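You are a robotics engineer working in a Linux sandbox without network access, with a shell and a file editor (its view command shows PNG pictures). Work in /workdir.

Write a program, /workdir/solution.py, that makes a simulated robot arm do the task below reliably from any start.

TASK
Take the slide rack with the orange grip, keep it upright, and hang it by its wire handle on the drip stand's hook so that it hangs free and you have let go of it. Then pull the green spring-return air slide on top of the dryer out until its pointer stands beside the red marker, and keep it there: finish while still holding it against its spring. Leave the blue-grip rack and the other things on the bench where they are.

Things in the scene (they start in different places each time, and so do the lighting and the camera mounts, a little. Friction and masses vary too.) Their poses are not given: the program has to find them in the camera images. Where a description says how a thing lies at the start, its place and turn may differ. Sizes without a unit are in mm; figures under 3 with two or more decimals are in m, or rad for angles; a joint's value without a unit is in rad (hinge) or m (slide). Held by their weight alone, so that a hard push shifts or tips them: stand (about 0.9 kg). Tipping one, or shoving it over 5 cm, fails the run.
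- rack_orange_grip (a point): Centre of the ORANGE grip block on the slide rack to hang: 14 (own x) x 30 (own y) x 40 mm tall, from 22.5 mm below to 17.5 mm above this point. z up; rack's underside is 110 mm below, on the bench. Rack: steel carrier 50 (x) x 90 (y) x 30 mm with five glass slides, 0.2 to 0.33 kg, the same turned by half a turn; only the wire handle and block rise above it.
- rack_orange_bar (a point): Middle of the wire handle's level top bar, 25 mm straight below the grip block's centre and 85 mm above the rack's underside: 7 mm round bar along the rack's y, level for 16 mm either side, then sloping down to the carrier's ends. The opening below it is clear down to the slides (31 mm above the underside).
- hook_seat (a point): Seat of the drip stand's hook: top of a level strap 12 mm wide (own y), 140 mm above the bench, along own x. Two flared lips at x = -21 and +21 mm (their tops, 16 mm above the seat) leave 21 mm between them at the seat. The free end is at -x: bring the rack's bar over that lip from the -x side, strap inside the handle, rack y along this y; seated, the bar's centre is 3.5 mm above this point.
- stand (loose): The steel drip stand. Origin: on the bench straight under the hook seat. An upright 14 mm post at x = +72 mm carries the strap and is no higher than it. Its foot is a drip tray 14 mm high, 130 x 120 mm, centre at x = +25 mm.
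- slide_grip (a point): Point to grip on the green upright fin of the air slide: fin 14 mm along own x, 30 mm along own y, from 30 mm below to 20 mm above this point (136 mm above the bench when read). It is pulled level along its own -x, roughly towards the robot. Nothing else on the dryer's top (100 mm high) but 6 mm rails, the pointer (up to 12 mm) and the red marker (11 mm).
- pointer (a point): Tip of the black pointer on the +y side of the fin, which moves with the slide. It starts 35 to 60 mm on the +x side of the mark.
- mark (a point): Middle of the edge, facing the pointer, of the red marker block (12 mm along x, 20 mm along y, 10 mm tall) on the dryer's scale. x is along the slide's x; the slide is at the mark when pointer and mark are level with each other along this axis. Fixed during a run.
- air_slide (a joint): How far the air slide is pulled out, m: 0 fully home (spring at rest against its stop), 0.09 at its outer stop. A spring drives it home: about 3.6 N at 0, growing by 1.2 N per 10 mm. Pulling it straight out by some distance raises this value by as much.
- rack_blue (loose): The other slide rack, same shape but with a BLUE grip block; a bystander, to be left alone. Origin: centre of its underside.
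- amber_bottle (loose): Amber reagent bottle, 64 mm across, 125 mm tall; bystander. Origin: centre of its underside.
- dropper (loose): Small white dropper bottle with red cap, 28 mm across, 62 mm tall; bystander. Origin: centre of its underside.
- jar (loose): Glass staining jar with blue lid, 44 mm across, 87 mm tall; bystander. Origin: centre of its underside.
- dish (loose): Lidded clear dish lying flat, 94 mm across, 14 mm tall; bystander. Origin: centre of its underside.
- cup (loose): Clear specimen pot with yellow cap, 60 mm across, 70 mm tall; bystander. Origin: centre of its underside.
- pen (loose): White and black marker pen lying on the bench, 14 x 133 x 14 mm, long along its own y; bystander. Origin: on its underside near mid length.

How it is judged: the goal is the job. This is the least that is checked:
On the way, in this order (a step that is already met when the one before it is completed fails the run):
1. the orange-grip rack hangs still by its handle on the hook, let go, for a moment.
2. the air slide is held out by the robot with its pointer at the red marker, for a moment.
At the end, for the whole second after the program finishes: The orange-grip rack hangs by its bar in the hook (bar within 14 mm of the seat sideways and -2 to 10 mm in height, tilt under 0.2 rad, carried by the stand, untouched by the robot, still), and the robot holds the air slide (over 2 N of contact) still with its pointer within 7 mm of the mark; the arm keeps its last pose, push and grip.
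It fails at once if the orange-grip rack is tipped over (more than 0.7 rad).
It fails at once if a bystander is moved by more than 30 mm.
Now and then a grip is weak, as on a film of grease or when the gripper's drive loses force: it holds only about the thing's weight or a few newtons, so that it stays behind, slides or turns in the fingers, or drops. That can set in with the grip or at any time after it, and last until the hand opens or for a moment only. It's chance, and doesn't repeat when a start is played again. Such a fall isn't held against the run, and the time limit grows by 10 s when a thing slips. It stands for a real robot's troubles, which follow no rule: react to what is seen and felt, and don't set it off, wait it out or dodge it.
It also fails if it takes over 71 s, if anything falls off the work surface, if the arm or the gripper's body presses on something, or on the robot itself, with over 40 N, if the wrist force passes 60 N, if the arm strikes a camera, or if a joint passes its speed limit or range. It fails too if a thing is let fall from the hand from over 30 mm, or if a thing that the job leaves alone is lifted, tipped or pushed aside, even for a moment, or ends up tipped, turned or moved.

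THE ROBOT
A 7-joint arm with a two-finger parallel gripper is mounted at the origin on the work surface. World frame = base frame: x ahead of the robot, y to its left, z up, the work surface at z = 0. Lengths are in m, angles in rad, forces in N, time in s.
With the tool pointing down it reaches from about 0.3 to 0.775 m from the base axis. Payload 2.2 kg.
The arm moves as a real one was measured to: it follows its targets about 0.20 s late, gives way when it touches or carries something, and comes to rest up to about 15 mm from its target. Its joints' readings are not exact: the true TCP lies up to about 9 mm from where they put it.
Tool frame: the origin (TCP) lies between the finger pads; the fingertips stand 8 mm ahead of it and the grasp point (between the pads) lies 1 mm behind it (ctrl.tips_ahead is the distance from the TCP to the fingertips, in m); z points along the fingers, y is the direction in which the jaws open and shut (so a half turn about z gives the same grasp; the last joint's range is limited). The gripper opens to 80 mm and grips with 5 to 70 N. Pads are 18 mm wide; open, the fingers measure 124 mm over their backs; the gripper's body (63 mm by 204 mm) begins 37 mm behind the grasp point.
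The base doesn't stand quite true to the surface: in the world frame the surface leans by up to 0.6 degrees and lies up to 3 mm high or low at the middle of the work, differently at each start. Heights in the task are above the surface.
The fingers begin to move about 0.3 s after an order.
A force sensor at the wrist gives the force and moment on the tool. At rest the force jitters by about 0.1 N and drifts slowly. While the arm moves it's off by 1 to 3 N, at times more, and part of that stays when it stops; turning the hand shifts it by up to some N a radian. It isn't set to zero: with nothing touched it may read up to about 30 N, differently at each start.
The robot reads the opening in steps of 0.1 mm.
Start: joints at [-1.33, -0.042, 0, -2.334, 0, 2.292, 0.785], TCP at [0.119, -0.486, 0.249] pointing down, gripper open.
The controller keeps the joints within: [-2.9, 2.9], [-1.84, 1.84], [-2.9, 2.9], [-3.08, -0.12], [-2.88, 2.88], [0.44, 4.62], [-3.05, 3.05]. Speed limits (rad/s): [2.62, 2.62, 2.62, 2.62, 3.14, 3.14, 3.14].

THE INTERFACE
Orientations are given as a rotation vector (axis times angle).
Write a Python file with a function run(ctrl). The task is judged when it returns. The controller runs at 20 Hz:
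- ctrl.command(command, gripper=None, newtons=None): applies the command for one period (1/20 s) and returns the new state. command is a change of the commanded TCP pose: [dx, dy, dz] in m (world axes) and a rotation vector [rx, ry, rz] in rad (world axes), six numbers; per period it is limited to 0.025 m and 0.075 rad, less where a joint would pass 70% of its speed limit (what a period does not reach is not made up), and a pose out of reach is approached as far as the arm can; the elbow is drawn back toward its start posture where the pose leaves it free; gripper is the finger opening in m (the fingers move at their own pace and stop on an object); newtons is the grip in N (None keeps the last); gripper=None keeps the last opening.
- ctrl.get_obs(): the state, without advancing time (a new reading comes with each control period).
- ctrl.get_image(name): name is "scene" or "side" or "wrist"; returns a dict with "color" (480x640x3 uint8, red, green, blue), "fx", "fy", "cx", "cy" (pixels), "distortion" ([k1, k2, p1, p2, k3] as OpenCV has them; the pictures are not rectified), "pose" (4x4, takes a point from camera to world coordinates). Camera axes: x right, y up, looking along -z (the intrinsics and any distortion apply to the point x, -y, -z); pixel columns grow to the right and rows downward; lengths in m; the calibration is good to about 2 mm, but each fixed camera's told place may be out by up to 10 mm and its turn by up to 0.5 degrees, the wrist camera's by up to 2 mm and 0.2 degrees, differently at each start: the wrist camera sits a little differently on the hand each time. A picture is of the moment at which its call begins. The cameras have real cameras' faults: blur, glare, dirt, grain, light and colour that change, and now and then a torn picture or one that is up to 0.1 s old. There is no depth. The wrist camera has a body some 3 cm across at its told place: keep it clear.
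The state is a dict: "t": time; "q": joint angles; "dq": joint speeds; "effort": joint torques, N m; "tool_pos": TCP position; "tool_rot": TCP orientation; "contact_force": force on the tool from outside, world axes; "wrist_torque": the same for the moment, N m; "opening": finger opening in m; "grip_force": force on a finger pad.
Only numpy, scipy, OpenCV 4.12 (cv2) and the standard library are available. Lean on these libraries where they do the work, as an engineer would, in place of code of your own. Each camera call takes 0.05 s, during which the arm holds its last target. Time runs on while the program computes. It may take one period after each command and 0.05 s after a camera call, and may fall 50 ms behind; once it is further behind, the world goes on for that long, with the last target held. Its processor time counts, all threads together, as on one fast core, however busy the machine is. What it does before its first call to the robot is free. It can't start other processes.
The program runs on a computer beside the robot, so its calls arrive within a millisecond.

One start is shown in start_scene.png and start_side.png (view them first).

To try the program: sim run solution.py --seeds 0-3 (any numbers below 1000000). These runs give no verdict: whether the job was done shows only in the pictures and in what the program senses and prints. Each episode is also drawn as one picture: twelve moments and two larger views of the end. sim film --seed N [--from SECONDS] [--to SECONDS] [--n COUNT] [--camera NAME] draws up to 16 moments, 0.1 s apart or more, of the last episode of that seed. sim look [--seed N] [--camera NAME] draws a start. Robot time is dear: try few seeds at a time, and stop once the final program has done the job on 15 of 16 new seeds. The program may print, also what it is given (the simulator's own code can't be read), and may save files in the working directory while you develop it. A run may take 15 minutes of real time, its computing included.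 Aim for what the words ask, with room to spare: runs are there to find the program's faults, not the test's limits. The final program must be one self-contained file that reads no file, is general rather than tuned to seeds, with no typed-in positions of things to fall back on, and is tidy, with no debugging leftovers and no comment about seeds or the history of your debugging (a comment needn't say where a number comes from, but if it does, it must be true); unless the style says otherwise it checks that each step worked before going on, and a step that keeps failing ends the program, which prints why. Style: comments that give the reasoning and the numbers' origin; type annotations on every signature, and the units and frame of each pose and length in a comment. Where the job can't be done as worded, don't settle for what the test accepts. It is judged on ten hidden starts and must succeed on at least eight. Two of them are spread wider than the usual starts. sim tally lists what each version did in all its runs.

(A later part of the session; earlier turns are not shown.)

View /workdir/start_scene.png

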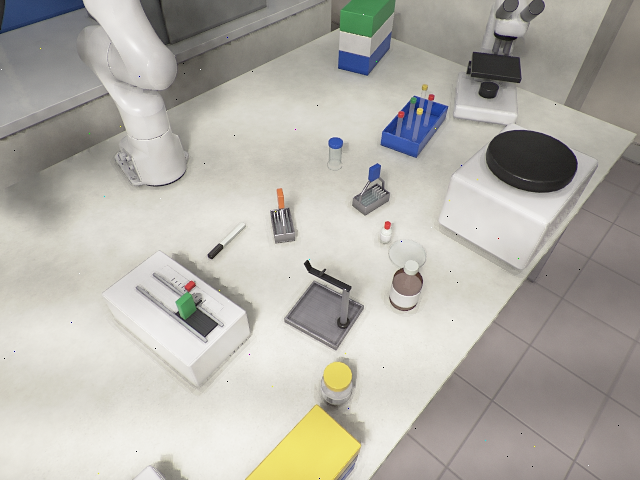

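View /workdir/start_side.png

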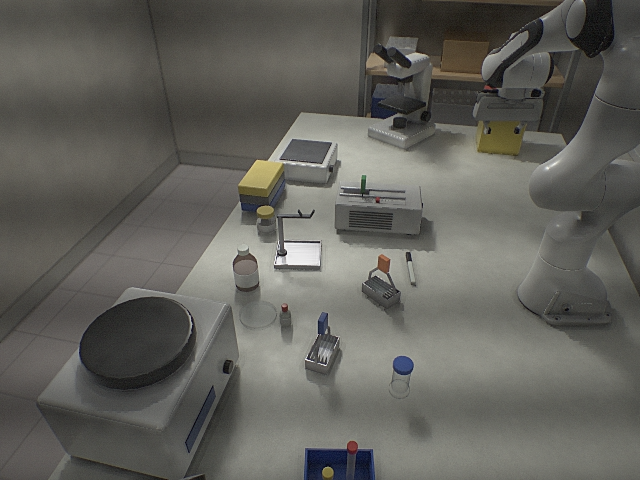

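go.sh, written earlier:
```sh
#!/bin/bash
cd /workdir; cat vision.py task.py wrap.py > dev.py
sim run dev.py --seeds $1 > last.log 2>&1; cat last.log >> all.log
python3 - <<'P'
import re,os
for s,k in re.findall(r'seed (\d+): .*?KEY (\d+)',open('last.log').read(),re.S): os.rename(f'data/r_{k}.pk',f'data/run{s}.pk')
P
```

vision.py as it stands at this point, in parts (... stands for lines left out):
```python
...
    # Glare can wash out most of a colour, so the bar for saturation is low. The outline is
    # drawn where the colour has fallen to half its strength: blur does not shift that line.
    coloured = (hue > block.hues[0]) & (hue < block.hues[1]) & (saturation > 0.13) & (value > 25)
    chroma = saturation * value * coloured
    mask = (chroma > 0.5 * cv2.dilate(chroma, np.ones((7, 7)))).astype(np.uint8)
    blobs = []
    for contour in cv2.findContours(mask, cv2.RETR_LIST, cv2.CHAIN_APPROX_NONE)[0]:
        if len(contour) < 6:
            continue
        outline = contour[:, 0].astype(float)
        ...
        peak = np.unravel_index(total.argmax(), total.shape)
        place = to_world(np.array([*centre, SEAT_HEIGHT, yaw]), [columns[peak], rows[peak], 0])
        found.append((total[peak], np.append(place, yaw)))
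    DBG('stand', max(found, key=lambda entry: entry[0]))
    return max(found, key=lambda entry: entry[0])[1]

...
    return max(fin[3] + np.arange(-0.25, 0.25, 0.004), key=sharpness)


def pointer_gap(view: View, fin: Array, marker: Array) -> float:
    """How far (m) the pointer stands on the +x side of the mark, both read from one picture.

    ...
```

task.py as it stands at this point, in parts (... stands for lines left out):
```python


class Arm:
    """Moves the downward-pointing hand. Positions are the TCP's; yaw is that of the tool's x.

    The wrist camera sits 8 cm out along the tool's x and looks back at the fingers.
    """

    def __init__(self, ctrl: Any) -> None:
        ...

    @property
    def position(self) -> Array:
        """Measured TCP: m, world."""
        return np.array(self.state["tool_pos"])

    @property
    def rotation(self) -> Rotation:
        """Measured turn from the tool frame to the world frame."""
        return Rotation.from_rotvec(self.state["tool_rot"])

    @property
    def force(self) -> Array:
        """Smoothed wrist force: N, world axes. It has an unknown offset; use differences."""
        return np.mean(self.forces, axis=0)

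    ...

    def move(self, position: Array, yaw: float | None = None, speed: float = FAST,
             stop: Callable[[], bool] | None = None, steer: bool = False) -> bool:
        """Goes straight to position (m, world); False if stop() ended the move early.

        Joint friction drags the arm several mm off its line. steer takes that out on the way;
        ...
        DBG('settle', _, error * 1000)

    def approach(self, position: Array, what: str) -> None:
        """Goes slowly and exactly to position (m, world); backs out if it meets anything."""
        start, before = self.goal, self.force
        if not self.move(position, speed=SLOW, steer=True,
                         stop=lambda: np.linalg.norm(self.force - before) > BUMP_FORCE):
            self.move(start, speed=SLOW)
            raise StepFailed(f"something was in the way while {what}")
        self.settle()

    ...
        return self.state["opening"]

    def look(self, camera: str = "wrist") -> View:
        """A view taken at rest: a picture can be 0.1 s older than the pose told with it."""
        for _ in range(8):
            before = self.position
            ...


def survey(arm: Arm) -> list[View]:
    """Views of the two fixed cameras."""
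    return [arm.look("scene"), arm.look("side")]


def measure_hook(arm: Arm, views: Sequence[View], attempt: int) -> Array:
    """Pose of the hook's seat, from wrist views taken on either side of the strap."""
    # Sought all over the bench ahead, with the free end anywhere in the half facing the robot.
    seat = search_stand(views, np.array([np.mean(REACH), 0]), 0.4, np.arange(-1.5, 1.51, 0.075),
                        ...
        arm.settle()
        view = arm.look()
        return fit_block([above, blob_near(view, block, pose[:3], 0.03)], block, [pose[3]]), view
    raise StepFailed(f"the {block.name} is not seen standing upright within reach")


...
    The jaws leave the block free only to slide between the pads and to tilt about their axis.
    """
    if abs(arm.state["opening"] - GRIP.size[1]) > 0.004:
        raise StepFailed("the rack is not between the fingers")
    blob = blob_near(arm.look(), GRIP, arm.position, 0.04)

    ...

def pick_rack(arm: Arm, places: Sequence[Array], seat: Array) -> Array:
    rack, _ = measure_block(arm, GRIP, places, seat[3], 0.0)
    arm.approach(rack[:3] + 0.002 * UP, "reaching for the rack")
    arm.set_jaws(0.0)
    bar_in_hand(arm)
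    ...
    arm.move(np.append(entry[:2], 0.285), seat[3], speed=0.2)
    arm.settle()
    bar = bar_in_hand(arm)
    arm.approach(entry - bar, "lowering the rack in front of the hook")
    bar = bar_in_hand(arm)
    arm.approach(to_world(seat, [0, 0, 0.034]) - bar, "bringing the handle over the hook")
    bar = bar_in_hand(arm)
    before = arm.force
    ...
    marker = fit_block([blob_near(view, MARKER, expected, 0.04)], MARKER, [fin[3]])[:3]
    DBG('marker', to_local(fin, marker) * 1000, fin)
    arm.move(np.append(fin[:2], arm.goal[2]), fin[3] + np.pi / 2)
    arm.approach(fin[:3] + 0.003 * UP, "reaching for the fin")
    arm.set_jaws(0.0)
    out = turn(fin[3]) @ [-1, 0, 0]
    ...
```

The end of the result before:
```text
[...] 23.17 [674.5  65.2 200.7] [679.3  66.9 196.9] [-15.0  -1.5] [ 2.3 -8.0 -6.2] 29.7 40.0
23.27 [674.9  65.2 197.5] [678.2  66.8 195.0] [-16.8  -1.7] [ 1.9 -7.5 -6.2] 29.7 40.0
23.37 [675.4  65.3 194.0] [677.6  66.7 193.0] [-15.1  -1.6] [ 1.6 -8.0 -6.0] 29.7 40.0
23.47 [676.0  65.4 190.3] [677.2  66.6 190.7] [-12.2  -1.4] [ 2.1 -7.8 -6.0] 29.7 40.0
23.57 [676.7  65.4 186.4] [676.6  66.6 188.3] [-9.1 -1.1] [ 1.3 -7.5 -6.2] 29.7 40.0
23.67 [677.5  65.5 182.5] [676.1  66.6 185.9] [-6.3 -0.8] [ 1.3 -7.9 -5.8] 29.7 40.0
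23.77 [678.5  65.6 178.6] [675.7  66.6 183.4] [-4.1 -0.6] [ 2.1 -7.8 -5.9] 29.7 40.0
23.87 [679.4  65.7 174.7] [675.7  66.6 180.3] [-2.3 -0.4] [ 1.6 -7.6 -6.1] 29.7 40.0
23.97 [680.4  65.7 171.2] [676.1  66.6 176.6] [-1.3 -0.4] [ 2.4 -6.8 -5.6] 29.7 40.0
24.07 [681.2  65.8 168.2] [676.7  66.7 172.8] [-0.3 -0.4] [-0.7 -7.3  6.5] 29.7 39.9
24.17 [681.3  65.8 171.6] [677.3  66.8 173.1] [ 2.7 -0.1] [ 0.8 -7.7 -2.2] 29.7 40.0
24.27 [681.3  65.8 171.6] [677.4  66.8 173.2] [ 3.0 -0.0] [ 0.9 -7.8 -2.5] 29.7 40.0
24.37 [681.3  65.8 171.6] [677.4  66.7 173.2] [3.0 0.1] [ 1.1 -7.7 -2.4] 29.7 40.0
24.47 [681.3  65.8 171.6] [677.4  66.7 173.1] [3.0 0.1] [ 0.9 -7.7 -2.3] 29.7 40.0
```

```bash
cd /workdir; cat > tune.py <<'E'
import numpy as np
from collections import deque
from scipy.spatial.transform import Rotation as R
def run(ctrl):
    np.set_printoptions(precision=1,suppress=True,linewidth=170,floatmode='fixed')
    o=ctrl.get_obs(); g=o['tool_pos'].copy(); yaw=R.from_rotvec(o['tool_rot']).as_euler('ZYX')[0]
    rec=deque([(g,yaw)]*5,maxlen=5); last=np.zeros(6)
    def err(p,y): return np.r_[p-o['tool_pos'],(R.from_euler('xz',[np.pi,y])*R.from_rotvec(o['tool_rot']).inv()).as_rotvec()]
    def go(p,T,P,I,hold,pr=True):
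        nonlocal o,g,yaw,last
        d=np.array(p)-g; w=-yaw; sh=np.diff(-np.cos(np.linspace(0,np.pi,int(T*20)+1)))/2;E=[]
        for s in np.r_[sh,np.zeros(hold)]:
            e=err(*rec[0]); c=np.r_[d,0,0,w]*s+P*e-last+I*e; last=P*e
            g=g+d*s;yaw+=w*s;rec.append((g,yaw));o=ctrl.command(c);E.append(-err(g,yaw)*1000)
        E=np.array(E);n=len(sh);u=d/np.linalg.norm(d)
        if pr: print('  cross %.1f'%np.linalg.norm(E[:,:3]-np.outer(E[:,:3]@u,u),axis=1).max(),*[E[n+k,:3] for k in (4,8,11)],E[-1])
    go([.55,.15,.33],2.5,0,0,2,False)
    for P,I in [(0,.04),(.6,.05),(1,.05),(1,.12),(1.5,.08),(1.5,.2),(2.2,.15)]:
        print(P,I)
        go([.6,0,.36],1.2,P,I,16);go([.6,0,.28],1.1,P,I,16);go([.662,0,.28],1.1,P,I,16);go([.662,0,.25],1.,P,I,16);go([.55,.15,.33],1.2,0,0,4,False)
E
sim run tune.py --seeds 2
```

```text
seed 2: ran (66.9 s)
  peaks (forces smoothed over 0.04 s; joint_speed as a share of its limit): {'wrist_N': 9.39, 'joint_speed': 0.45}
  printed:
    0 0.04
      cross 8.6 [-0.6  1.7 -1.8] [ 0.2  2.4 -1.7] [ 0.3  2.8 -1.3] [ 0.4  2.2 -1.1  1.8 -1.4 -3.7]
      cross 3.1 [2.1 0.5 0.8] [2.8 0.4 0.8] [3.0 0.2 0.4] [ 3.1 -0.0 -0.2 -2.3  9.3  0.1]
      cross 2.5 [-1.5 -0.4 -2.3] [ 0.2 -0.4 -1.8] [ 0.4 -0.5 -1.2] [ 0.5 -0.6 -0.8 -5.0 -8.2  1.8]
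      cross 3.5 [ 2.4 -1.0  1.5] [ 3.0 -1.0  1.8] [ 3.3 -1.0  1.6] [ 3.3 -1.0  0.9 -9.3  8.3  2.9]
    0.6 0.05
      cross 11.3 [-0.8 -0.1 -2.1] [-0.3 -0.1 -0.6] [-0.4  0.0 -0.6] [-0.5  0.1 -0.6 -5.3 -2.2 -1.2]
      cross 1.7 [0.1 0.2 1.4] [0.3 0.2 1.3] [0.5 0.2 1.3] [ 0.5  0.2  1.1 -0.9  5.6  0.5]
      cross 1.9 [ 0.5 -0.0 -1.5] [ 0.8 -0.0 -1.1] [ 0.7  0.0 -1.2] [ 0.5  0.1 -1.2  0.0 -4.6  0.6]
      cross 2.3 [1.7 0.1 0.4] [2.1 0.2 0.6] [2.0 0.2 0.3] [ 2.0  0.2 -0.2  1.7  5.8  0.5]
    1 0.05
      cross 10.6 [-0.0 -1.9 -0.4] [0.1 0.1 0.4] [0.0 0.4 0.1] [ 0.0  0.4  0.1 -0.9 -3.1  0.4]
      cross 1.3 [-0.2  0.0 -0.2] [ 0.2  0.1 -0.3] [ 0.2  0.1 -0.3] [ 0.3  0.1 -0.3 -1.3  5.5  0.0]
      cross 2.9 [ 0.0 -0.0  0.1] [ 0.2 -0.1 -1.3] [ 0.3 -0.0 -1.1] [ 0.5  0.1 -0.8 -0.6 -4.4  0.3]
      cross 2.3 [1.1 0.1 1.2] [1.2 0.1 1.0] [0.9 0.1 0.5] [1.2 0.2 0.5 1.0 4.4 0.2]
    1 0.12
      cross 10.7 [ 0.8 -2.5 -0.4] [1.1 0.5 1.1] [0.9 1.3 1.0] [ 0.9  1.2  0.8 -1.1 -0.2  3.5]
      cross 1.4 [-0.5 -0.3 -0.4] [-0.1 -0.4 -0.6] [ 0.0 -0.3 -0.5] [ 0.0 -0.2 -0.5 -1.8  2.2  1.4]
      cross 3.2 [ 1.0 -0.3  0.8] [ 1.0 -0.4 -1.1] [ 1.1 -0.3 -1.3] [ 1.2 -0.1 -1.0 -1.2 -0.9  1.8]
      cross 1.4 [ 1.0 -0.0  1.5] [ 0.4 -0.2 -0.4] [ 0.4 -0.1 -0.6] [ 0.7  0.1 -0.5  0.5  1.9  1.9]
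    1.5 0.08
      cross 9.4 [ 0.6 -4.9  0.9] [0.5 6.1 0.8] [ 0.4  0.8 -0.6] [ 0.4 -4.8 -0.7 -1.1 -0.3 -5.7]
      cross 4.9 [-1.2  0.2 -5.3] [ 1.2  0.3 -0.9] [1.4 0.3 1.3] [ 1.0  0.3  0.7 -0.2 -4.0  2.8]
      cross 3.8 [ 0.7 -0.4  2.0] [ 0.2 -0.6 -3.8] [ 1.4 -0.1 -2.1] [ 2.5 -0.3 -0.4 -2.1 -2.4  2.2]
      cross 2.6 [ 1.0 -0.8  1.4] [-0.4  0.3 -0.4] [-0.3  0.5 -0.4] [-0.1 -0.4 -0.3  0.5  3.4 -0.4]
    1.5 0.2
      cross 9.8 [ 1.5 -9.9 -2.8] [ 3.7 10.6  0.8] [2.3 5.1 0.2] [  2.0 -15.5   0.2  -3.7   3.9 -23.7]
      cross 50.2 [ 1.2 23.8  1.5] [-0.3 26.1 -1.5] [ -1.2 -42.2  -1.3] [ 0.5 -4.7 -1.2  4.9 -1.5 31.1]
      cross 51.3 [-0.4 46.9  2.2] [ 0.2 -4.5 -1.0] [ -1.0 -51.1  -1.6] [ 1.6 26.6  0.1 14.4 -0.5 34.9]
      cross 52.2 [ 1.6 31.9  3.3] [-0.9 23.7 -1.5] [ -1.5 -45.3  -1.3] [ 0.9 -2.7 -0.7 20.6 -0.3 24.7]
    2.2 0.15
      cross 18.7 [  4.4 -25.2   3.4] [-1.8 48.3  2.1] [-0.0 44.7 -3.8] [  0.4 -33.3  -1.9   2.9  -2.1 -14.9]
      cross 63.3 [1.8 1.4 2.1] [-0.2 58.4  6.4] [  2.6 -16.0   8.4] [ -1.1 -24.0   2.2  14.2   7.8  30.4]
      cross 57.5 [-3.0 43.3  3.8] [-4.3 13.2  1.4] [ -2.7 -47.6   0.5] [ 0.1 16.7  1.8  6.9  6.0 -0.5]
      cross 58.5 [ 1.4 33.4  5.4] [-1.7 26.5 -1.3] [  0.5 -46.1   2.0] [ 2.8 -2.1  3.8 10.2 -4.5  1.6]
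seed 2 drawn, picture: /workdir/pics/film_24_2.png
1 run
```

```bash
cd /workdir; python3 - <<'E'
s=open('vision.py').read()
def rep(a,b):
    global s
    assert a in s,a
    s=s.replace(a,b)
i=s.index("def pointer_gap")
s=s[:i]+'''def pointer_gap(view: View, fin: Array, hand: Array) -> float:
    """How far (m) the pointer stands on the +x side of the mark, both read from one picture.

    fin is the fin's pose at home. The pointer is sought level with hand (m, world).
    """
    # The marker is 35 to 60 mm along from home and, in pictures, 46 mm out to the side.
    expected = to_world(fin, [-0.0475, 0.046, MARKER.height - FIN.height])
    marker = fit_block([blob_near(view, MARKER, expected, 0.04)], MARKER, [fin[3]])
    # A strip 31 mm out from the fin crosses the pointer, whose top is 112 mm above the bench,
    # short of the scale's ticks.
    middle = to_local(fin, hand)[0]
    plane = np.append(to_world(fin, [middle, 0.031, 0.112 - FIN.height]), fin[3])
    step, cells = 0.0005, 24
    shade = cv2.blur(view.top_down(plane, cells, step), (5, 1))[cells - 8:cells + 9].mean(axis=0)
    flank = 8  # cells: 4 mm from the middle of the thin pointer, the light ground shows
    darker = np.minimum(shade[:-2 * flank], shade[2 * flank:]) - shade[flank:-flank]
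    DBG('pointer', darker.max(), (darker.argmax() + flank - cells) * step)
    if darker.max() < 0.05:
        raise StepFailed("the pointer is not seen beside the fin")
    pointer = middle + (darker.argmax() + flank - cells) * step
    return float(pointer - to_local(fin, marker[:3])[0])
'''
rep('''    chroma = saturation * value * coloured
    mask = (chroma > 0.5 * cv2.dilate(chroma, np.ones((7, 7)))).astype(np.uint8)
''','''    chroma = saturation * value * coloured
    mask = chroma > 0.5 * cv2.dilate(chroma, np.ones((7, 7)))
    # Fingers and steel close to a block mirror its colour, but only faintly.
    mask = (mask & (chroma > 0.25 * cv2.dilate(chroma, np.ones((41, 41))))).astype(np.uint8)
''')
rep("DBG('stand', max(found, key=lambda entry: entry[0]))","DBG('stand', *max(found, key=lambda entry: entry[0]))")
open('vision.py','w').write(s)
E
cat > task.py <<'E'


# --------------------------------------------------------------------------------------- arm

PERIOD = 0.05            # s, the controller's
LAG_PERIODS = 4          # The arm follows its targets 0.20 s late.
FAST, SLOW = 0.30, 0.07  # m/s, mean speeds in the open and near things
CLEAR_HEIGHT = 0.22      # m, TCP: the fingertips pass 2 cm over the grip of the hung rack
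BUMP_FORCE = 10.0        # N: well over the sensor's 3 N error in motion, far under the 40 N limit
GRIP_FORCE = 40.0        # N: twelve times the heaviest rack's weight, four times the spring's pull
# Joint friction acts like several mm of play, in which an integral term alone hunts. These
# gains come from trials: the arm began to swing at a proportional gain of 1.5.
STEER_P, STEER_I = 0.7, 0.06
UP = np.array([0.0, 0.0, 1.0])


class Arm:
    """Moves the downward-pointing hand. Positions are the TCP's; yaw is that of the tool's x.

    The wrist camera sits 8 cm out along the tool's x and looks back at the fingers.
    """

    def __init__(self, ctrl: Any) -> None:
        self.ctrl = ctrl
        self.state: dict[str, Any] = ctrl.get_obs()
        self.goal: Array = self.position  # m, world: where the TCP is meant to be
        self.yaw: float = self.rotation.as_euler("ZYX")[0]
        # Past goals and yaws; the oldest is the one the lagging arm should have reached by now.
        self.trail: deque[tuple[Array, float]] = deque([(self.goal, self.yaw)], LAG_PERIODS + 1)
        self.steered_error: Array = np.zeros(6)  # m and rad, world axes
        self.forces: deque[Array] = deque([self.state["contact_force"]], maxlen=3)

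    @property
    def position(self) -> Array:
        """Measured TCP: m, world."""
        return np.array(self.state["tool_pos"])

    @property
    def rotation(self) -> Rotation:
        """Measured turn from the tool frame to the world frame."""
        return Rotation.from_rotvec(self.state["tool_rot"])

    @property
    def force(self) -> Array:
        """Smoothed wrist force: N, world axes. It has an unknown offset; use differences."""
        return np.mean(self.forces, axis=0)

    def holds(self, width: float) -> bool:
        """Whether the fingers are shut on something of this width (m)."""
        return abs(self.state["opening"] - width) < 0.004

    def step(self, shift: Array | float = 0.0, swing: float = 0.0, steer: bool = False,
             **gripper: float) -> None:
        """One period, in which the goal moves by shift (m, world axes) and turns by swing (rad).

        steer corrects for the arm's drift from the goal. It is not for use against something
        fixed, where it would only build up force.
        """
        change = np.append(np.zeros(3) + shift, swing * UP)
        if steer:
            position, yaw = self.trail[0]
            twist = Rotation.from_euler("xz", [np.pi, yaw]) * self.rotation.inv()
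            error = np.append(position - self.position, twist.as_rotvec())
            change += STEER_P * (error - self.steered_error) + STEER_I * error
            self.steered_error = error
        self.goal, self.yaw = self.goal + shift, self.yaw + swing
        self.trail.append((self.goal, self.yaw))
        self.state = self.ctrl.command(change, **gripper)
        self.forces.append(self.state["contact_force"])

    def wait(self, seconds: float) -> None:
        """Holds the target."""
        for _ in range(round(seconds / PERIOD)):
            self.step()

    def move(self, position: Array, yaw: float | None = None, speed: float = FAST,
             steer: bool = False, stop: Callable[[], bool] | None = None) -> bool:
        """Goes straight to position (m, world); False if stop() ended the move early."""
        travel = position - self.goal
        swing = 0.0 if yaw is None else yaw - self.yaw
        distance = np.linalg.norm(travel)
        # The cosine profile peaks at 1.57 times its mean speed, which keeps the turn under the
        # controller's 1.5 rad/s. The root holds the acceleration to 1 m/s^2.
        duration = max(distance / speed, abs(swing) / 0.85, np.sqrt(5 * distance), 0.2)
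        shares = np.diff(-np.cos(np.linspace(0, np.pi, int(duration / PERIOD) + 2))) / 2
        for share in np.append(shares, np.zeros(LAG_PERIODS)):
            self.step(travel * share, swing * share, steer)
            if stop is not None and stop():
                self.step(self.trail[0][0] - self.goal)  # Take back the goal's lead on the arm.
                return False
        return True

    def settle(self) -> None:
        """Works the resting error down to 1.5 mm, for at most 0.8 s. Not for use in contact."""
        for period in range(16):
            self.step(steer=True)
            if period > 1 and np.linalg.norm(self.goal - self.position) < 0.0015:
                break
        DBG('settle', period, (self.goal - self.position) * 1000)

    def approach(self, position: Array, what: str) -> None:
        """Goes slowly and exactly to position (m, world); backs out if it meets anything."""
        start, before = self.goal, self.force
        if not self.move(position, speed=SLOW, steer=True,
                         stop=lambda: np.linalg.norm(self.force - before) > BUMP_FORCE):
            self.move(start, speed=SLOW)
            raise StepFailed(f"something was in the way while {what}")
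        self.settle()
        if np.linalg.norm(self.goal - self.position) > 0.008:
            raise StepFailed(f"the arm did not get there while {what}")

    def rise(self) -> None:
        """Takes the empty hand straight up, clear of the things on the bench."""
        if self.goal[2] < CLEAR_HEIGHT - 0.005:
            self.move(np.append(self.goal[:2], CLEAR_HEIGHT), steer=True)

    def travel(self, position: Array, yaw: float) -> None:
        """Takes the empty hand to position (m, world), over the things on the bench."""
        self.rise()
        self.move(position, yaw)

    def set_jaws(self, opening: float) -> None:
        """Orders an opening (m) and waits until the fingers stop."""
        self.step(gripper=opening, newtons=GRIP_FORCE)
        self.wait(0.3)  # The fingers' dead time.
        recent = deque([np.inf], maxlen=4)
        for _ in range(40):
            self.step()
            recent.append(self.state["opening"])
            if max(recent) - min(recent) < 0.0003:
                break
        DBG('jaws', self.state["opening"], self.state["grip_force"], self.force)

    def look(self, camera: str = "wrist") -> View:
        """A view taken at rest: a picture can be 0.1 s older than the pose told with it."""
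        for _ in range(8):
            before = self.position
            self.step()
            if np.linalg.norm(self.position - before) < 0.0003:
                break
        return View([self.ctrl.get_image(camera) for _ in range(3)])


# --------------------------------------------------------------------------------- measuring

def survey(arm: Arm) -> list[View]:
    """Views of the two fixed cameras."""
    return [arm.look("scene"), arm.look("side")]


def measure_hook(arm: Arm, views: Sequence[View], attempt: int) -> Array:
    """Pose of the hook's seat, from wrist views taken on either side of the strap."""
    # Sought all over the bench ahead, with the free end anywhere in the half facing the robot.
    seat = search_stand(views, np.array([np.mean(REACH), 0]), 0.4, np.arange(-1.5, 1.51, 0.075),
                        step=0.003, slack=0.012)
    close = []
    for side in (-1, 1):
        # The hand is turned as it will be for hanging. From 40 mm aside the strap is seen
        # against the plain floor of the tray. A new attempt looks from a new place.
        arm.travel(to_world(seat, [-0.005 - 0.015 * attempt, side * 0.04, 0.085]), seat[3])
        close.append(arm.look())
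        seat = search_stand(close, seat[:2], 0.04, seat[3] + np.arange(-0.2, 0.21, 0.025),
                            step=0.0015, slack=0.003)
    return fit_hook(close, seat)


def measure_block(arm: Arm, block: Block, places: Sequence[Array], facing: float,
                  hand_turn: float) -> tuple[Array, View]:
    """Finds the block at one of places (m, world) and leaves the hand 40 mm over its top.

    Returns its pose, with the yaw nearest to facing, and the last view. The hand's yaw is the
    block's plus hand_turn. A view from almost straight above gives x and y whatever the height;
    the slanted view with the fingers over the block then gives the height.
    """
    for place in places[:3]:
        yaw = facing + hand_turn
        arm.travel(np.append(place[:2], CLEAR_HEIGHT + 0.01) - turn(yaw) @ [0.05, 0, 0], yaw)
        try:
            above = blob_near(arm.look(), block, place, 0.08)
            pose = fit_block([above], block, np.arange(4) * np.pi / 4)
        except StepFailed:
            continue
        pose[3] = nearest_half_turn(pose[3], facing)
        arm.move(pose[:3] + (block.size[2] / 2 + 0.04) * UP, pose[3] + hand_turn)
        arm.settle()
        view = arm.look()
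        return fit_block([above, blob_near(view, block, pose[:3], 0.03)], block, [pose[3]]), view
    raise StepFailed(f"the {block.name} is not seen standing upright within reach")


# ------------------------------------------------------------------------------------- rack

BAR_BELOW_GRIP = 0.0225  # m, bar's centre under the middle of the block's 40 mm height
BAR_RADIUS = 0.0035      # m
JAWS_OPEN = 0.064        # m: 17 mm on each side of the block, and little wider than the rack
CARRY_LIFT = 0.172       # m: the rack's underside clears the hook's lips, the tallest thing
# The bar's way in: m, seat frame. At ENTRY_X the carrier (25 mm to a side) passes the lip
# (out to 24 mm) by 9 mm. At ENTRY_Z the bar clears the lip by 13 mm and the glass slides,
# 54 mm below the bar, clear the strap's underside by 14 mm.
ENTRY_X, ENTRY_Z = -0.058, 0.034


def grip_in_hand(arm: Arm, expected: Array, free_axis: int) -> Array:
    """The held block's centre as the camera sees it: m from the TCP, in level axes at hand yaw.

    One view cannot tell x from z, so only free_axis (0 or 2) may depart from expected.
    """
    if not arm.holds(GRIP.size[1]):
        raise StepFailed("the rack is not between the fingers")
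    blob = blob_near(arm.look(), GRIP, arm.position, 0.04)
    hand = np.append(arm.position, arm.yaw)
    axes = np.eye(3)[[free_axis, 1]]  # y takes up the camera's own sideways error.
    fit = least_squares(
        lambda shift: outline_misfit(blob, to_world(hand, corners(GRIP) + expected + shift @ axes)),
        np.zeros(2), loss="soft_l1", x_scale=0.001)
    DBG('inhand', (expected + fit.x @ axes) * 1000, np.abs(fit.fun).mean(), arm.force, arm.state['grip_force'])
    return expected + fit.x @ axes


def lower_onto(arm: Arm, position: Array, what: str) -> None:
    """Lowers the held rack until it rests; position (m, world) is the TCP's expected then."""
    arm.approach(position + 0.005 * UP, f"lowering the rack onto {what}")
    before = arm.force[2]
    # At 1 cm/s the touch is a few N. 3.5 N is just over the weight of the heaviest rack.
    if arm.move(position - 0.012 * UP, speed=0.01, steer=True,
                stop=lambda: arm.force[2] - before > 3.5):
        raise StepFailed(f"the rack did not come to rest on {what}")
    DBG('seated', (arm.position - position) * 1000, arm.force[2] - before)


def lift_rack(arm: Arm, rack: Array) -> Array:
    """Grips the block at pose rack and lifts it. Returns its place in the hand (grip_in_hand).

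    The jaws close along the bar. The fingers are then clear of the hook's lips, the camera
    faces the hook, and a rack that can turn between the pads just hangs upright.
    """
    arm.move(np.append(rack[:2], arm.goal[2]), rack[3], steer=True)
    arm.approach(rack[:3], "reaching for the rack")
    arm.set_jaws(0.0)
    held = grip_in_hand(arm, (rack[2] - arm.position[2]) * UP, free_axis=0)
    arm.move(rack[:3] + 0.02 * UP, steer=True)
    if held[2] - grip_in_hand(arm, held, free_axis=2)[2] > 0.004:
        raise StepFailed("the rack slid in the fingers as it was lifted")
    arm.move(rack[:3] + CARRY_LIFT * UP, stop=lambda: not arm.holds(GRIP.size[1]))
    return grip_in_hand(arm, held, free_axis=2)


def carry_to_hook(arm: Arm, seat: Array, held: Array) -> None:
    """Threads the handle onto the hook at pose seat. held is as grip_in_hand gives it."""
    def hand_for(x: float, z: float) -> Array:
        """TCP (m, world) that puts the bar at x, z (m, seat frame), allowing for any sliding."""
        bar = grip_in_hand(arm, held, free_axis=2) - BAR_BELOW_GRIP * UP
        return to_world(seat, np.array([x, 0, z]) - bar)

    over_entry = np.append(to_world(seat, np.array([ENTRY_X, 0, 0]) - held)[:2], arm.goal[2])
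    if not arm.move(over_entry, seat[3], speed=0.2, stop=lambda: not arm.holds(GRIP.size[1])):
        raise StepFailed("the rack dropped on the way to the stand")
    arm.settle()
    arm.approach(hand_for(ENTRY_X, ENTRY_Z), "lowering the rack in front of the hook")
    arm.approach(hand_for(0, ENTRY_Z), "bringing the handle over the hook")
    lower_onto(arm, hand_for(0, BAR_RADIUS), "the hook")


def put_back(arm: Arm, rack: Array, seat: Array) -> None:
    """Returns the held rack to pose rack, where it was taken, unhooking it first if need be."""
    if np.linalg.norm(arm.goal[:2] - rack[:2]) > 0.02:
        x, y, z = to_local(seat, arm.goal)
        if abs(y) < 0.02 and x > ENTRY_X / 2:
            z = max(z, ENTRY_Z + BAR_BELOW_GRIP)
            arm.approach(to_world(seat, [x, y, z]), "lifting the rack off the hook")
            arm.approach(to_world(seat, [ENTRY_X, y, z]), "drawing the rack off the hook")
        arm.move(np.append(arm.goal[:2], rack[2] + CARRY_LIFT), steer=True)
        arm.move(rack[:3] + CARRY_LIFT * UP, rack[3], speed=0.2)
    before = arm.force[2]
    arm.move(rack[:3], speed=SLOW, steer=True, stop=lambda: arm.force[2] - before > 6)


def hangs(arm: Arm, seat: Array) -> bool:
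    """Whether the wrist camera, from over the hook, sees the rack hanging in it and at rest."""
    expected = seat[:3] + (BAR_RADIUS + BAR_BELOW_GRIP) * UP
    recent: deque[Array] = deque(maxlen=3)
    for _ in range(20):
        try:
            pose = fit_block([blob_near(arm.look(), GRIP, expected, 0.03)], GRIP, [seat[3]])
        except StepFailed:
            return False
        recent.append(pose[:3])
        DBG('hung', to_local(seat, pose[:3]) * 1000, pose[3] - seat[3])
        # Three looks span most of a swing, which for this rack takes about 0.55 s.
        if len(recent) == 3 and np.ptp(recent, axis=0).max() < 0.0007:
            return bool(np.linalg.norm(pose[:3] - expected) < 0.012)
    return False


def hang_rack(arm: Arm, seat: Array, views: Sequence[View], attempt: int) -> None:
    """One attempt at hanging the rack. It ends with the hand open and clear, come what may."""
    places = rough_places(survey(arm) if attempt else views, GRIP)
    if attempt:  # The hand may hide the rack it has just lost from the fixed cameras.
        places.insert(0, arm.goal)
    rack, _ = measure_block(arm, GRIP, places, seat[3], 0.0)
    failure = StepFailed("the rack is not seen hanging still in the hook")
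    try:
        carry_to_hook(arm, seat, lift_rack(arm, rack))
    except StepFailed as error:
        failure = error
        if arm.holds(GRIP.size[1]):
            put_back(arm, rack, seat)
    arm.set_jaws(JAWS_OPEN)
    arm.rise()
    # A rack that slipped out of the fingers over the hook may have been caught by it.
    if not hangs(arm, seat):
        raise failure


# ------------------------------------------------------------------------------------ slide

def pull_to_mark(arm: Arm, fin: Array) -> None:
    """Draws the gripped fin (pose at home) out until the pointer is seen to stay at the mark.

    The arm gives way to the spring by 1 to 2 cm, so each pull falls short and the next takes up
    what is left: the pointer creeps up to the mark from one side.
    """
    steady = 0
    for _ in range(14):
        view = arm.look()
        if not arm.holds(FIN.size[0]):
            raise StepFailed("the fin is not clamped between the fingers")
        gap = pointer_gap(view, fin, arm.position)
        DBG('gap', gap, to_local(fin, arm.position) * 1000, arm.force, arm.state['opening'], arm.state['grip_force'])
        steady = steady + 1 if abs(gap) < 0.002 else 0
        if steady == 3:
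            return
        if steady:
            arm.wait(0.3)
        else:
            before = arm.force
            # The spring itself pulls with 14.4 N at the outer stop.
            if not arm.move(arm.goal - turn(fin[3])[:, 0] * gap, speed=0.04,
                            stop=lambda: np.linalg.norm(arm.force - before) > 25):
                raise StepFailed("the slide is jammed")
    raise StepFailed("the pointer does not stay at the mark")


def hold_slide(arm: Arm, views: Sequence[View], attempt: int) -> None:
    """One attempt at holding the slide at the mark. On success the hand keeps hold of it.

    The jaws close along the slide, so a finger pushes the fin and friction carries no load.
    That also puts the wrist camera right over the pointer and the scale.
    """
    places = rough_places(views, FIN) + (rough_places(survey(arm), FIN) if attempt else [])
    # The slide's -x points roughly at the robot, which tells its two ends apart.
    fin, view = measure_block(arm, FIN, places, 0.0, np.pi / 2)
    fin[3] = rail_yaw(view, fin)
    grip = fin[:3] + 0.005 * UP  # The task's grip point is 5 mm above the fin's middle.
    arm.move(np.append(grip[:2], arm.goal[2]), fin[3] + np.pi / 2, steer=True)
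    arm.approach(grip, "reaching for the fin")
    arm.set_jaws(0.0)
    try:
        pull_to_mark(arm, fin)
    except StepFailed:
        arm.move(grip, speed=SLOW)  # Ease the slide home rather than let it snap back.
        arm.set_jaws(JAWS_OPEN)
        raise


# -------------------------------------------------------------------------------------- job

def persist(name: str, attempts: int, step: Callable[[int], Any]) -> Any:
    """Result of the first call of step(attempt number) that does not fail."""
    for attempt in range(attempts):
        try:
            return step(attempt)
        except StepFailed as error:
            print(f"{name}, attempt {attempt + 1}: {error}")
    raise StepFailed(f"{name} failed {attempts} times")


def run(ctrl: Any) -> None:
    """Does the job, or prints why it could not."""
    arm = Arm(ctrl)
    arm.step(gripper=JAWS_OPEN)
    views = survey(arm)  # Now, while the arm is out of the way.
    try:
        seat = persist("Finding the hook", 3, lambda n: measure_hook(arm, views, n))
        persist("Hanging the rack", 4, lambda n: hang_rack(arm, seat, views, n))
        persist("Holding the slide", 3, lambda n: hold_slide(arm, views, n))
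    except StepFailed as error:
        print(f"Stopped: {error}.")
    else:
        print("Done: the rack hangs on the hook and the slide is held at the mark.")
E
./go.sh 2-7; grep -v -E 'block red|drawn' last.log
```

```text
seed 2: ran (39.47 s, 0.67 s of it while the program computed)
  peaks (forces smoothed over 0.04 s; joint_speed as a share of its limit): {'wrist_N': 11.87, 'joint_speed': 0.56}
  printed:
    0.30 stand 2.011 [ 0.4634  0.0383  0.14   -0.225 ]
    3.49 stand 1.032 [ 0.4657  0.0147  0.14   -0.225 ]
    4.74 stand 2.081 [ 0.4657  0.0147  0.14   -0.225 ]
    4.74 hook [ 0.4647  0.0164  0.1419 -0.2131] 0.8513
    6.67 block orange grip [ 0.5493  0.277   0.1076  0.4632 -0.6551] 0.5694
    8.62 settle 15 [0.997 2.297 0.607]
    8.67 block orange grip [0.5498 0.2771 0.1118 0.4497 0.134 ] 0.7103
    11.07 settle 15 [-0.981 -0.388  2.305]
    11.92 jaws 0.0297 39.988 [ -0.421  -3.027 -13.786]
    11.97 inhand [-3.707 -1.196  2.494] 0.8898 [ -0.443  -3.001 -13.828] 39.988
    12.97 inhand [-3.707 -1.21   2.365] 0.833 [ -0.854  -2.899 -16.044] 39.982
    14.27 inhand [-3.707 -1.186  2.266] 0.8363 [ -0.365  -2.959 -15.72 ] 39.982
    16.87 settle 15 [ 0.288 -1.546  3.189]
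    16.92 inhand [-3.707 -1.447  2.34 ] 0.9914 [ -0.5    -3.624 -16.434] 39.982
    18.72 settle 2 [0.0799 0.6116 0.051 ]
    18.77 inhand [-3.707 -1.386  2.229] 1.036 [ -0.252  -3.178 -16.564] 39.982
    20.77 settle 15 [-1.515  0.346  3.253]
    20.82 inhand [-3.707 -1.355  2.302] 0.9512 [ -0.448  -3.178 -16.822] 39.982
    22.37 settle 15 [-0.705  0.037  1.783]
    23.62 seated [ 0.1326  0.1207 -0.7234] 3.793
    24.57 jaws 0.064 0.0 [ -0.353  -3.234 -13.875]
    25.72 block orange grip [ 0.4673  0.0143  0.1673 -0.2232  0.3838] 0.7699
    25.72 hung [ 2.985 -1.532 25.422] -0.01
    25.92 block orange grip [ 0.4673  0.0143  0.1673 -0.2233  0.3739] 0.771
    25.92 hung [ 2.986 -1.535 25.431] -0.0102
    26.12 block orange grip [ 0.4673  0.0143  0.1673 -0.2242  0.3688] 0.7841
    26.12 hung [ 2.99  -1.535 25.423] -0.011
    28.92 block green fin [ 0.574 -0.299  0.131 -0.257  1.657] 0.8303
    30.57 settle 15 [-0.107 -0.104 -2.69 ]
    30.62 block green fin [ 0.573 -0.299  0.13  -0.271  2.095] 1.183
    32.47 settle 2 [-0.5562 -0.9051  0.1301]
    33.47 jaws 0.0139 39.717 [ -5.838  -1.095 -11.648]
    33.52 pointer 0.5292 0.001
    33.52 gap 0.0539 [-2.088  1.244  4.763] [ -5.88  -1.18 -11.06] 0.0139 39.715
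    35.27 pointer 0.4872 0.001
    35.27 gap 0.0208 [-35.195   0.801   4.418] [  6.545  -5.529 -13.662] 0.0139 39.868
    36.32 pointer 0.4502 0.001
    36.32 gap 0.0027 [-52.751   0.521   4.256] [  8.224  -6.051 -14.294] 0.0139 40.079
    36.97 pointer 0.4439 0.001
    36.97 gap 0.0007 [-54.726   0.492   4.241] [  8.78   -6.235 -14.394] 0.0139 40.104
    37.47 pointer 0.4424 0.001
    37.47 gap 0.0004 [-54.99    0.484   4.239] [  8.79   -6.281 -14.3  ] 0.0139 40.105
    37.97 pointer 0.4376 0.001
    37.97 gap 0.0004 [-54.989   0.484   4.239] [  8.9    -6.275 -14.217] 0.0139 40.103
    Done: the rack hangs on the hook and the slide is held at the mark.
    KEY 342700
seed 3: ran (38.22 s, 0.57 s of it while the program computed)
  peaks (forces smoothed over 0.04 s; joint_speed as a share of its limit): {'wrist_N': 11.61, 'joint_speed': 0.52}
  printed:
    0.30 stand 1.828 [ 0.55  -0.123  0.14  -0.   ]
    3.30 stand 0.9872 [ 0.559  -0.1228  0.14    0.025 ]
    4.35 stand 1.884 [ 0.559  -0.1228  0.14    0.025 ]
    4.35 hook [ 0.5561 -0.1229  0.1405  0.0353] 0.7065
    6.57 block orange grip [ 0.34   0.264  0.107  2.962 -0.083] 0.6334
    7.87 settle 5 [-0.072  1.313  0.03 ]
    8.12 block orange grip [ 0.3407  0.2648  0.1103 -0.1922  0.9293] 1.209
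    10.57 settle 15 [0.29  0.527 2.14 ]
    11.42 jaws 0.0297 39.87 [ 3.811 -0.127  0.06 ]
    11.47 inhand [-3.339 -0.79   1.948] 1.637 [ 3.754 -0.112  0.404] 39.875
    12.52 inhand [-3.339 -0.967  1.094] 1.519 [ 4.192 -0.051 -1.85 ] 23.48
    13.87 inhand [-3.339 -0.922  0.531] 2.03 [ 3.739 -0.564 -1.328] 23.481
    17.17 settle 15 [-0.781 -0.898  1.711]
    17.22 inhand [-3.339 -1.055 -0.986] 1.2 [ 4.463  0.191 -1.919] 23.48
    18.97 settle 2 [-0.9349 -0.219   0.4671]
    19.02 inhand [-3.339 -1.02  -0.721] 1.15 [ 4.309  0.171 -1.743] 23.481
    21.02 settle 15 [-1.501  0.002  2.886]
    21.07 inhand [-3.339 -1.087 -7.907] 1.799 [ 4.075  0.067 -2.268] 40.0
    21.92 settle 2 [-0.8431 -0.254   0.7947]
    23.22 seated [ 0.8463  0.8223 -0.1505] 4.957
    24.17 jaws 0.064 0.0 [4.093 0.037 0.354]
    25.17 block orange grip [ 0.5573 -0.1227  0.1664  0.0154 -0.1752] 0.835
    25.17 hung [ 1.163  0.157 25.92 ] -0.0199
    25.37 block orange grip [ 0.5573 -0.1229  0.1663  0.0211 -0.0362] 0.7229
    25.37 hung [ 1.158 -0.061 25.824] -0.0142
    25.57 block orange grip [ 0.5575 -0.1228  0.1663  0.0098  0.0598] 0.8217
    25.57 hung [ 1.366  0.05  25.741] -0.0255
    28.02 block green fin [ 0.522 -0.325  0.131  2.87   2.607] 1.265
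    29.72 settle 15 [ 0.205  0.433 -2.845]
    29.77 block green fin [ 0.5215 -0.3244  0.1291 -0.2316  0.7855] 1.486
    31.62 settle 2 [-0.2908 -0.8169  0.5198]
    32.62 jaws 0.0139 39.578 [0.163 2.687 2.493]
    32.67 pointer 0.586 0.001
    32.67 gap 0.0422 [-1.566  0.754  4.421] [0.064 2.497 3.111] 0.0139 39.577
    34.17 pointer 0.5638 0.0015
    34.17 gap 0.0198 [-24.388   0.64    3.952] [10.802 -1.497  0.784] 0.0139 39.581
    35.12 pointer 0.5628 0.0015
    35.12 gap 0.0026 [-41.047   0.479   3.675] [12.224 -1.954 -0.086] 0.0139 39.735
    35.77 pointer 0.5673 0.0015
    35.77 gap 0.0005 [-42.991   0.455   3.647] [13.181 -2.331  0.253] 0.0139 39.745
    36.27 pointer 0.5763 0.0015
    36.27 gap 0.0003 [-43.22    0.456   3.64 ] [13.071 -2.231  0.041] 0.0139 39.746
    36.77 pointer 0.5734 0.0015
    36.77 gap 0.0003 [-43.223   0.45    3.644] [13.047 -2.181  0.17 ] 0.0139 39.747
    Done: the rack hangs on the hook and the slide is held at the mark.
    KEY 277405
seed 4: ran (39.82 s, 0.62 s of it while the program computed)
  peaks (forces smoothed over 0.04 s; joint_speed as a share of its limit): {'wrist_N': 8.68, 'joint_speed': 0.5}
  printed:
    0.30 stand 1.807 [ 0.6694 -0.1104  0.14   -0.225 ]
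    3.74 stand 1.007 [ 0.689  -0.1257  0.14   -0.225 ]
    5.14 stand 2.023 [ 0.6886 -0.1271  0.14   -0.225 ]
    5.14 hook [ 0.6897 -0.1257  0.1461 -0.219 ] 0.8015
    7.42 block orange grip [ 0.546   0.2716  0.1075 -0.2488 -0.4474] 0.7463
    9.27 settle 15 [0.578 2.076 0.454]
    9.47 block orange grip [ 0.547  0.272  0.115 -0.246  1.125] 0.9787
    11.87 settle 15 [-0.718 -0.242  1.738]
    12.72 jaws 0.0297 39.99 [-10.464  -0.718  -3.917]
    12.77 inhand [-3.53  -0.912  1.787] 1.667 [-10.493  -0.818  -3.913] 39.99
    13.77 inhand [-3.53  -0.96   1.278] 1.536 [-10.808  -0.898  -5.275] 39.992
    15.07 inhand [-3.53  -1.148  1.138] 1.65 [-10.824  -1.364  -5.197] 39.993
    18.22 settle 15 [-0.902 -1.77   1.512]
    18.37 inhand [-3.53  -1.013  1.655] 1.24 [-10.498  -1.579  -6.064] 39.992
    20.12 settle 2 [-0.9347 -0.9497  0.4221]
    20.17 inhand [-3.53  -0.883  1.738] 1.636 [-10.448  -1.103  -5.551] 39.992
    22.17 settle 15 [-1.615  0.272  1.695]
    22.22 inhand [-3.53  -0.907  1.571] 1.409 [-10.471  -0.874  -5.504] 39.992
    23.77 settle 15 [-1.932  0.503  1.746]
    24.82 seated [ 2.032 -0.515  1.115] 4.516
    25.77 jaws 0.064 0.0 [-10.679  -1.397  -3.486]
    26.62 block orange grip [ 0.693 -0.128  0.171 -0.245  1.208] 0.9729
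    26.62 hung [ 3.211 -1.314 25.214] -0.0261
    26.87 block orange grip [ 0.6922 -0.1275  0.1708 -0.2484  0.8328] 1.031
    26.87 hung [ 2.803 -1.171 24.679] -0.0294
    27.07 block orange grip [ 0.6924 -0.1274  0.171  -0.2459  0.8904] 1.054
    27.07 hung [ 2.966 -1.061 24.866] -0.0269
    29.62 block green fin [ 0.576 -0.33   0.131  2.916  0.882] 1.017
    31.32 settle 15 [ 0.883  0.211 -3.365]
    31.52 block green fin [ 0.5751 -0.3288  0.1346 -0.2     0.6637] 1.252
    33.27 settle 2 [ 0.35  -0.192  1.084]
    34.27 jaws 0.0139 39.811 [-12.414   1.221  -3.191]
    34.32 pointer 0.5839 0.001
    34.32 gap 0.0395 [-1.534 -0.273  3.828] [-12.539   1.151  -2.271] 0.0139 39.811
    35.77 pointer 0.5482 0.001
    35.77 gap 0.0173 [-23.343  -0.378   3.739] [-3.631 -1.703 -3.661] 0.0139 39.926
    36.72 pointer 0.5347 0.001
    36.72 gap 0.0023 [-37.749  -0.495   3.719] [-2.149 -2.624 -3.848] 0.0139 40.032
    37.37 pointer 0.5406 0.001
    37.37 gap 0.0004 [-39.519  -0.51    3.716] [-1.955 -2.682 -4.096] 0.0139 40.048
    37.87 pointer 0.5482 0.001
    37.87 gap 0.0002 [-39.748  -0.51    3.718] [-1.463 -2.687 -4.212] 0.0139 40.051
    38.37 pointer 0.5466 0.001
    38.37 gap 0.0003 [-39.752  -0.511   3.716] [-1.663 -2.672 -4.169] 0.0139 40.052
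    Done: the rack hangs on the hook and the slide is held at the mark.
    KEY 385534
seed 5: ran (40.03 s, 0.63 s of it while the program computed)
  peaks (forces smoothed over 0.04 s; joint_speed as a share of its limit): {'wrist_N': 11.0, 'joint_speed': 0.59}
  printed:
    0.30 stand 1.913 [ 0.7083  0.0242  0.14   -0.075 ]
    4.05 stand 1.007 [ 0.7289  0.0201  0.14   -0.125 ]
    5.45 stand 2.062 [ 0.7287  0.0186  0.14   -0.125 ]
    5.45 hook [ 0.7274  0.0202  0.1435 -0.1207] 0.6777
    7.46 block orange grip [ 0.5614  0.252   0.1075  0.3489 -0.5162] 0.5635
    9.06 settle 10 [ 0.9517  0.4685 -0.6751]
    9.21 block orange grip [0.5613 0.2528 0.1113 0.3556 0.1015] 1.364
    11.01 settle 2 [-0.971  0.211  1.023]
    11.86 jaws 0.0297 40.0 [  1.348 -12.706  -0.994]
    11.91 inhand [-2.857 -1.325  1.231] 0.8818 [  1.208 -12.817  -0.517] 40.0
    12.96 inhand [-2.857 -1.453  1.146] 0.8866 [  2.107 -12.565  -5.003] 40.0
    14.26 inhand [-2.857 -1.526  1.066] 1.066 [  1.729 -12.447  -4.268] 40.0
    16.71 settle 15 [-2.14  -0.157  2.974]
    16.96 inhand [-2.857 -1.522  0.86 ] 0.76 [  1.663 -12.375  -4.771] 40.0
    18.71 settle 2 [-0.2757 -0.9031  0.459 ]
    18.76 inhand [-2.857 -1.548  0.974] 1.152 [  1.953 -12.411  -4.949] 40.0
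    20.76 settle 15 [-1.738 -0.366  1.604]
    20.81 inhand [-2.857 -1.389  0.978] 0.8503 [  1.909 -12.496  -5.131] 40.0
    22.36 settle 15 [-1.76  -0.016  1.848]
    23.66 seated [ 1.231 -0.027 -1.21 ] 4.671
    24.61 jaws 0.064 0.0 [  1.773 -12.567  -2.197]
    25.46 block orange grip [ 0.7309  0.0184  0.1687 -0.1298  0.9136] 0.9435
    25.46 hung [ 3.685 -1.289 25.243] -0.0091
    25.76 block orange grip [ 0.7309  0.0184  0.1687 -0.1041  0.877 ] 0.8858
    25.76 hung [ 3.637 -1.293 25.173] 0.0166
    25.96 block orange grip [ 0.7308  0.0184  0.1686 -0.1243  0.8053] 0.8702
    25.96 hung [ 3.609 -1.295 25.106] -0.0036
    28.51 block green fin [ 0.519 -0.331  0.131 -0.283  1.434] 0.9049
    30.21 settle 15 [-0.539  2.038 -1.348]
    30.26 block green fin [ 0.5186 -0.3316  0.1272 -0.2775  0.3716] 0.8328
    32.81 settle 15 [ 1.749 -1.225 -1.051]
    33.81 jaws 0.0139 39.85 [  1.523 -13.207  -2.688]
    33.86 pointer 0.596 0.0015
    33.86 gap 0.0602 [-1.869  0.906  6.07 ] [  1.433 -13.23   -2.732] 0.0139 39.85
    35.81 pointer 0.63 0.0015
    35.81 gap 0.0238 [-37.843   0.493   5.781] [ 10.01  -16.001  -1.283] 0.0139 39.968
    36.86 pointer 0.6053 0.0015
    36.86 gap 0.0031 [-57.891   0.192   5.672] [ 12.094 -17.109  -2.143] 0.0139 40.129
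    37.51 pointer 0.6256 0.0015
    37.51 gap 0.0007 [-60.222   0.157   5.661] [ 12.433 -17.33   -1.926] 0.0139 40.145
    38.01 pointer 0.6237 0.002
    38.01 gap 0.0009 [-60.503   0.152   5.658] [ 12.743 -17.374  -2.01 ] 0.0139 40.15
    38.51 pointer 0.6191 0.002
    38.51 gap 0.0009 [-60.506   0.15    5.657] [ 12.794 -17.244  -2.063] 0.0139 40.15
    Done: the rack hangs on the hook and the slide is held at the mark.
    KEY 261585
seed 6: ran (39.47 s, 0.52 s of it while the program computed)
  peaks (forces smoothed over 0.04 s; joint_speed as a share of its limit): {'wrist_N': 10.17, 'joint_speed': 0.57}
  printed:
    0.30 stand 1.859 [ 0.4644  0.0215  0.14   -0.075 ]
    3.35 stand 0.8932 [ 0.4835  0.0155  0.14   -0.075 ]
    4.70 stand 1.915 [ 0.482   0.0156  0.14   -0.075 ]
    4.70 hook [ 0.4821  0.0179  0.1478 -0.0753] 0.8686
    6.77 block orange grip [ 0.493  0.367  0.108  0.018 -1.705] 0.6534
    8.62 settle 15 [0.108 2.481 0.43 ]
    8.82 block orange grip [0.4941 0.3673 0.1184 0.0258 0.767 ] 1.104
    11.17 settle 15 [-0.832 -0.409  2.608]
    12.02 jaws 0.0297 39.993 [-6.88  12.451  1.668]
    12.07 inhand [-3.965 -1.697  2.057] 1.325 [-7.038 12.467  1.763] 39.992
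    13.07 inhand [-3.965 -1.64   1.677] 1.48 [-6.383 12.578 -0.824] 39.983
    14.37 inhand [-3.965 -1.815  1.457] 1.548 [-6.5   12.682  0.146] 39.992
    17.27 settle 15 [-0.554 -1.614  1.645]
    17.32 inhand [-3.965 -1.741  1.85 ] 1.045 [-6.55  12.969 -0.949] 39.996
    19.12 settle 2 [ 0.2788  0.2599 -0.1035]
    19.17 inhand [-3.965 -1.679  1.822] 1.202 [-6.344 12.843 -0.618] 39.996
    21.17 settle 15 [-1.45   0.098  3.222]
    21.22 inhand [-3.965 -1.653  1.818] 1.09 [-6.457 12.526 -0.93 ] 39.996
    22.77 settle 15 [-0.807 -0.056  1.76 ]
    23.87 seated [0.611 0.116 1.426] 3.387
    24.82 jaws 0.064 0.0 [-6.339 12.562  1.303]
    25.87 block orange grip [ 0.4834  0.0168  0.1728 -0.0817  0.6893] 0.8795
    25.87 hung [ 1.437 -0.989 25.015] -0.0064
    26.07 block orange grip [ 0.4835  0.0168  0.1729 -0.0844  0.6634] 0.8285
    26.07 hung [ 1.487 -1.015 25.111] -0.009
    26.27 block orange grip [ 0.4835  0.0168  0.173  -0.082   0.6553] 0.7741
    26.27 hung [ 1.482 -0.988 25.137] -0.0067
    28.92 block green fin [ 0.616 -0.302  0.131  3.001  1.097] 0.9181
    30.27 settle 8 [-0.45   0.527 -1.237]
    30.32 block green fin [ 0.615 -0.3    0.136 -0.131  1.717] 1.193
    32.72 settle 15 [ 0.794 -1.067  1.212]
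    33.72 jaws 0.0139 39.854 [-9.787 13.138  0.68 ]
    33.77 pointer 0.3346 0.001
    33.77 gap 0.0443 [-2.504  1.024  3.839] [-9.918 12.882  1.238] 0.0139 39.853
    35.37 pointer 0.3292 0.0015
    35.37 gap 0.0185 [-27.901   0.683   3.754] [ 0.409 11.028 -0.003] 0.0139 39.982
    36.37 pointer 0.35 0.001
    36.37 gap 0.0021 [-43.423   0.456   3.728] [ 2.178 10.295 -0.555] 0.0139 40.135
    37.02 pointer 0.3475 0.001
    37.02 gap 0.0003 [-45.045   0.429   3.723] [ 2.415 10.419 -0.37 ] 0.0139 40.156
    37.52 pointer 0.3497 0.001
    37.52 gap 0.0001 [-45.249   0.428   3.726] [ 2.522 10.268 -0.514] 0.0139 40.164
    38.02 pointer 0.3598 0.001
    38.02 gap 0.0001 [-45.25    0.426   3.725] [ 2.516 10.227 -0.521] 0.0139 40.168
    Done: the rack hangs on the hook and the slide is held at the mark.
    KEY 265768
seed 7: ran (39.39 s, 0.59 s of it while the program computed)
  peaks (forces smoothed over 0.04 s; joint_speed as a share of its limit): {'wrist_N': 8.42, 'joint_speed': 0.54}
  printed:
    0.30 stand 1.906 [ 0.6819 -0.0108  0.14   -0.15  ]
    3.92 stand 1.008 [ 0.6945 -0.0173  0.14   -0.15  ]
    5.33 stand 2.04 [ 0.6943 -0.0188  0.14   -0.15  ]
    5.33 hook [ 0.6951 -0.0181  0.147  -0.1453] 0.7619
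    7.69 block orange grip [ 0.442  0.359  0.108  0.16  -1.255] 0.574
    9.54 settle 15 [1.053 1.548 0.306]
    9.59 block orange grip [0.443  0.3595 0.1163 0.1577 0.5463] 0.9611
    11.94 settle 15 [-0.787 -0.047  2.436]
    12.79 jaws 0.0297 39.96 [ 2.366 -8.872  0.469]
    12.84 inhand [-3.677 -0.315  2.353] 1.158 [ 2.395 -8.957  0.753] 39.962
    13.84 inhand [-3.677 -0.269  2.099] 1.276 [ 1.926 -9.131 -0.943] 39.941
    15.19 inhand [-3.677 -0.452  1.73 ] 1.321 [ 2.144 -8.829 -0.541] 39.941
    18.44 settle 15 [-1.204 -2.003  1.693]
    18.59 inhand [-3.677 -0.402  1.932] 1.386 [ 2.062 -8.7   -1.089] 39.94
    20.34 settle 2 [-0.608  -0.9297  0.2768]
    20.39 inhand [-3.677 -0.327  2.176] 1.184 [ 2.125 -8.707 -1.026] 39.941
    22.39 settle 15 [-1.572 -0.065  1.712]
    22.44 inhand [-3.677 -0.433  2.232] 1.401 [ 2.254 -8.896 -1.079] 39.941
    23.99 settle 15 [-2.     0.251  1.756]
    25.09 seated [ 1.873 -0.218  0.557] 5.007
    26.04 jaws 0.064 0.0 [ 2.02  -8.973  1.164]
    26.89 block orange grip [ 0.6983 -0.0196  0.172  -0.1594  0.5987] 0.8241
    26.89 hung [ 3.393 -1.009 25.   ] -0.0141
    27.14 block orange grip [ 0.6981 -0.0195  0.1716 -0.1492  0.5446] 0.8841
    27.14 hung [ 3.137 -0.917 24.679] -0.004
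    27.34 block orange grip [ 0.6982 -0.0195  0.1717 -0.1473  0.5133] 0.8819
    27.34 hung [ 3.202 -0.912 24.751] -0.002
    29.79 block green fin [ 0.544 -0.266  0.13   0.072  2.327] 1.695
    31.49 settle 15 [ 0.558 -0.723 -3.242]
    31.54 block green fin [ 0.5435 -0.2662  0.1267  0.1172 -0.0547] 1.453
    33.44 settle 2 [ 0.0288 -0.1089  0.2039]
    34.44 jaws 0.0139 39.926 [ 0.506 -9.343  0.91 ]
    34.49 pointer 0.4536 0.0005
    34.49 gap 0.0428 [-0.131 -0.242  4.766] [ 0.404 -9.372  0.889] 0.0139 39.926
    35.99 pointer 0.4541 0.0005
    35.99 gap 0.018 [-23.66   -0.481   4.433] [ 7.994 -8.719  1.775] 0.0139 39.862
    36.94 pointer 0.4477 0.0005
    36.94 gap 0.0018 [-38.746  -0.688   4.264] [ 9.523 -8.593  1.582] 0.0139 39.9
    37.44 pointer 0.4454 0.0005
    37.44 gap 0.0017 [-38.791  -0.695   4.261] [ 9.682 -8.709  1.508] 0.0139 39.907
    37.94 pointer 0.4436 0.0005
    37.94 gap 0.0017 [-38.791  -0.698   4.263] [ 9.604 -8.848  1.476] 0.0139 39.907
    Done: the rack hangs on the hook and the slide is held at the mark.
    KEY 070064
6 run
```

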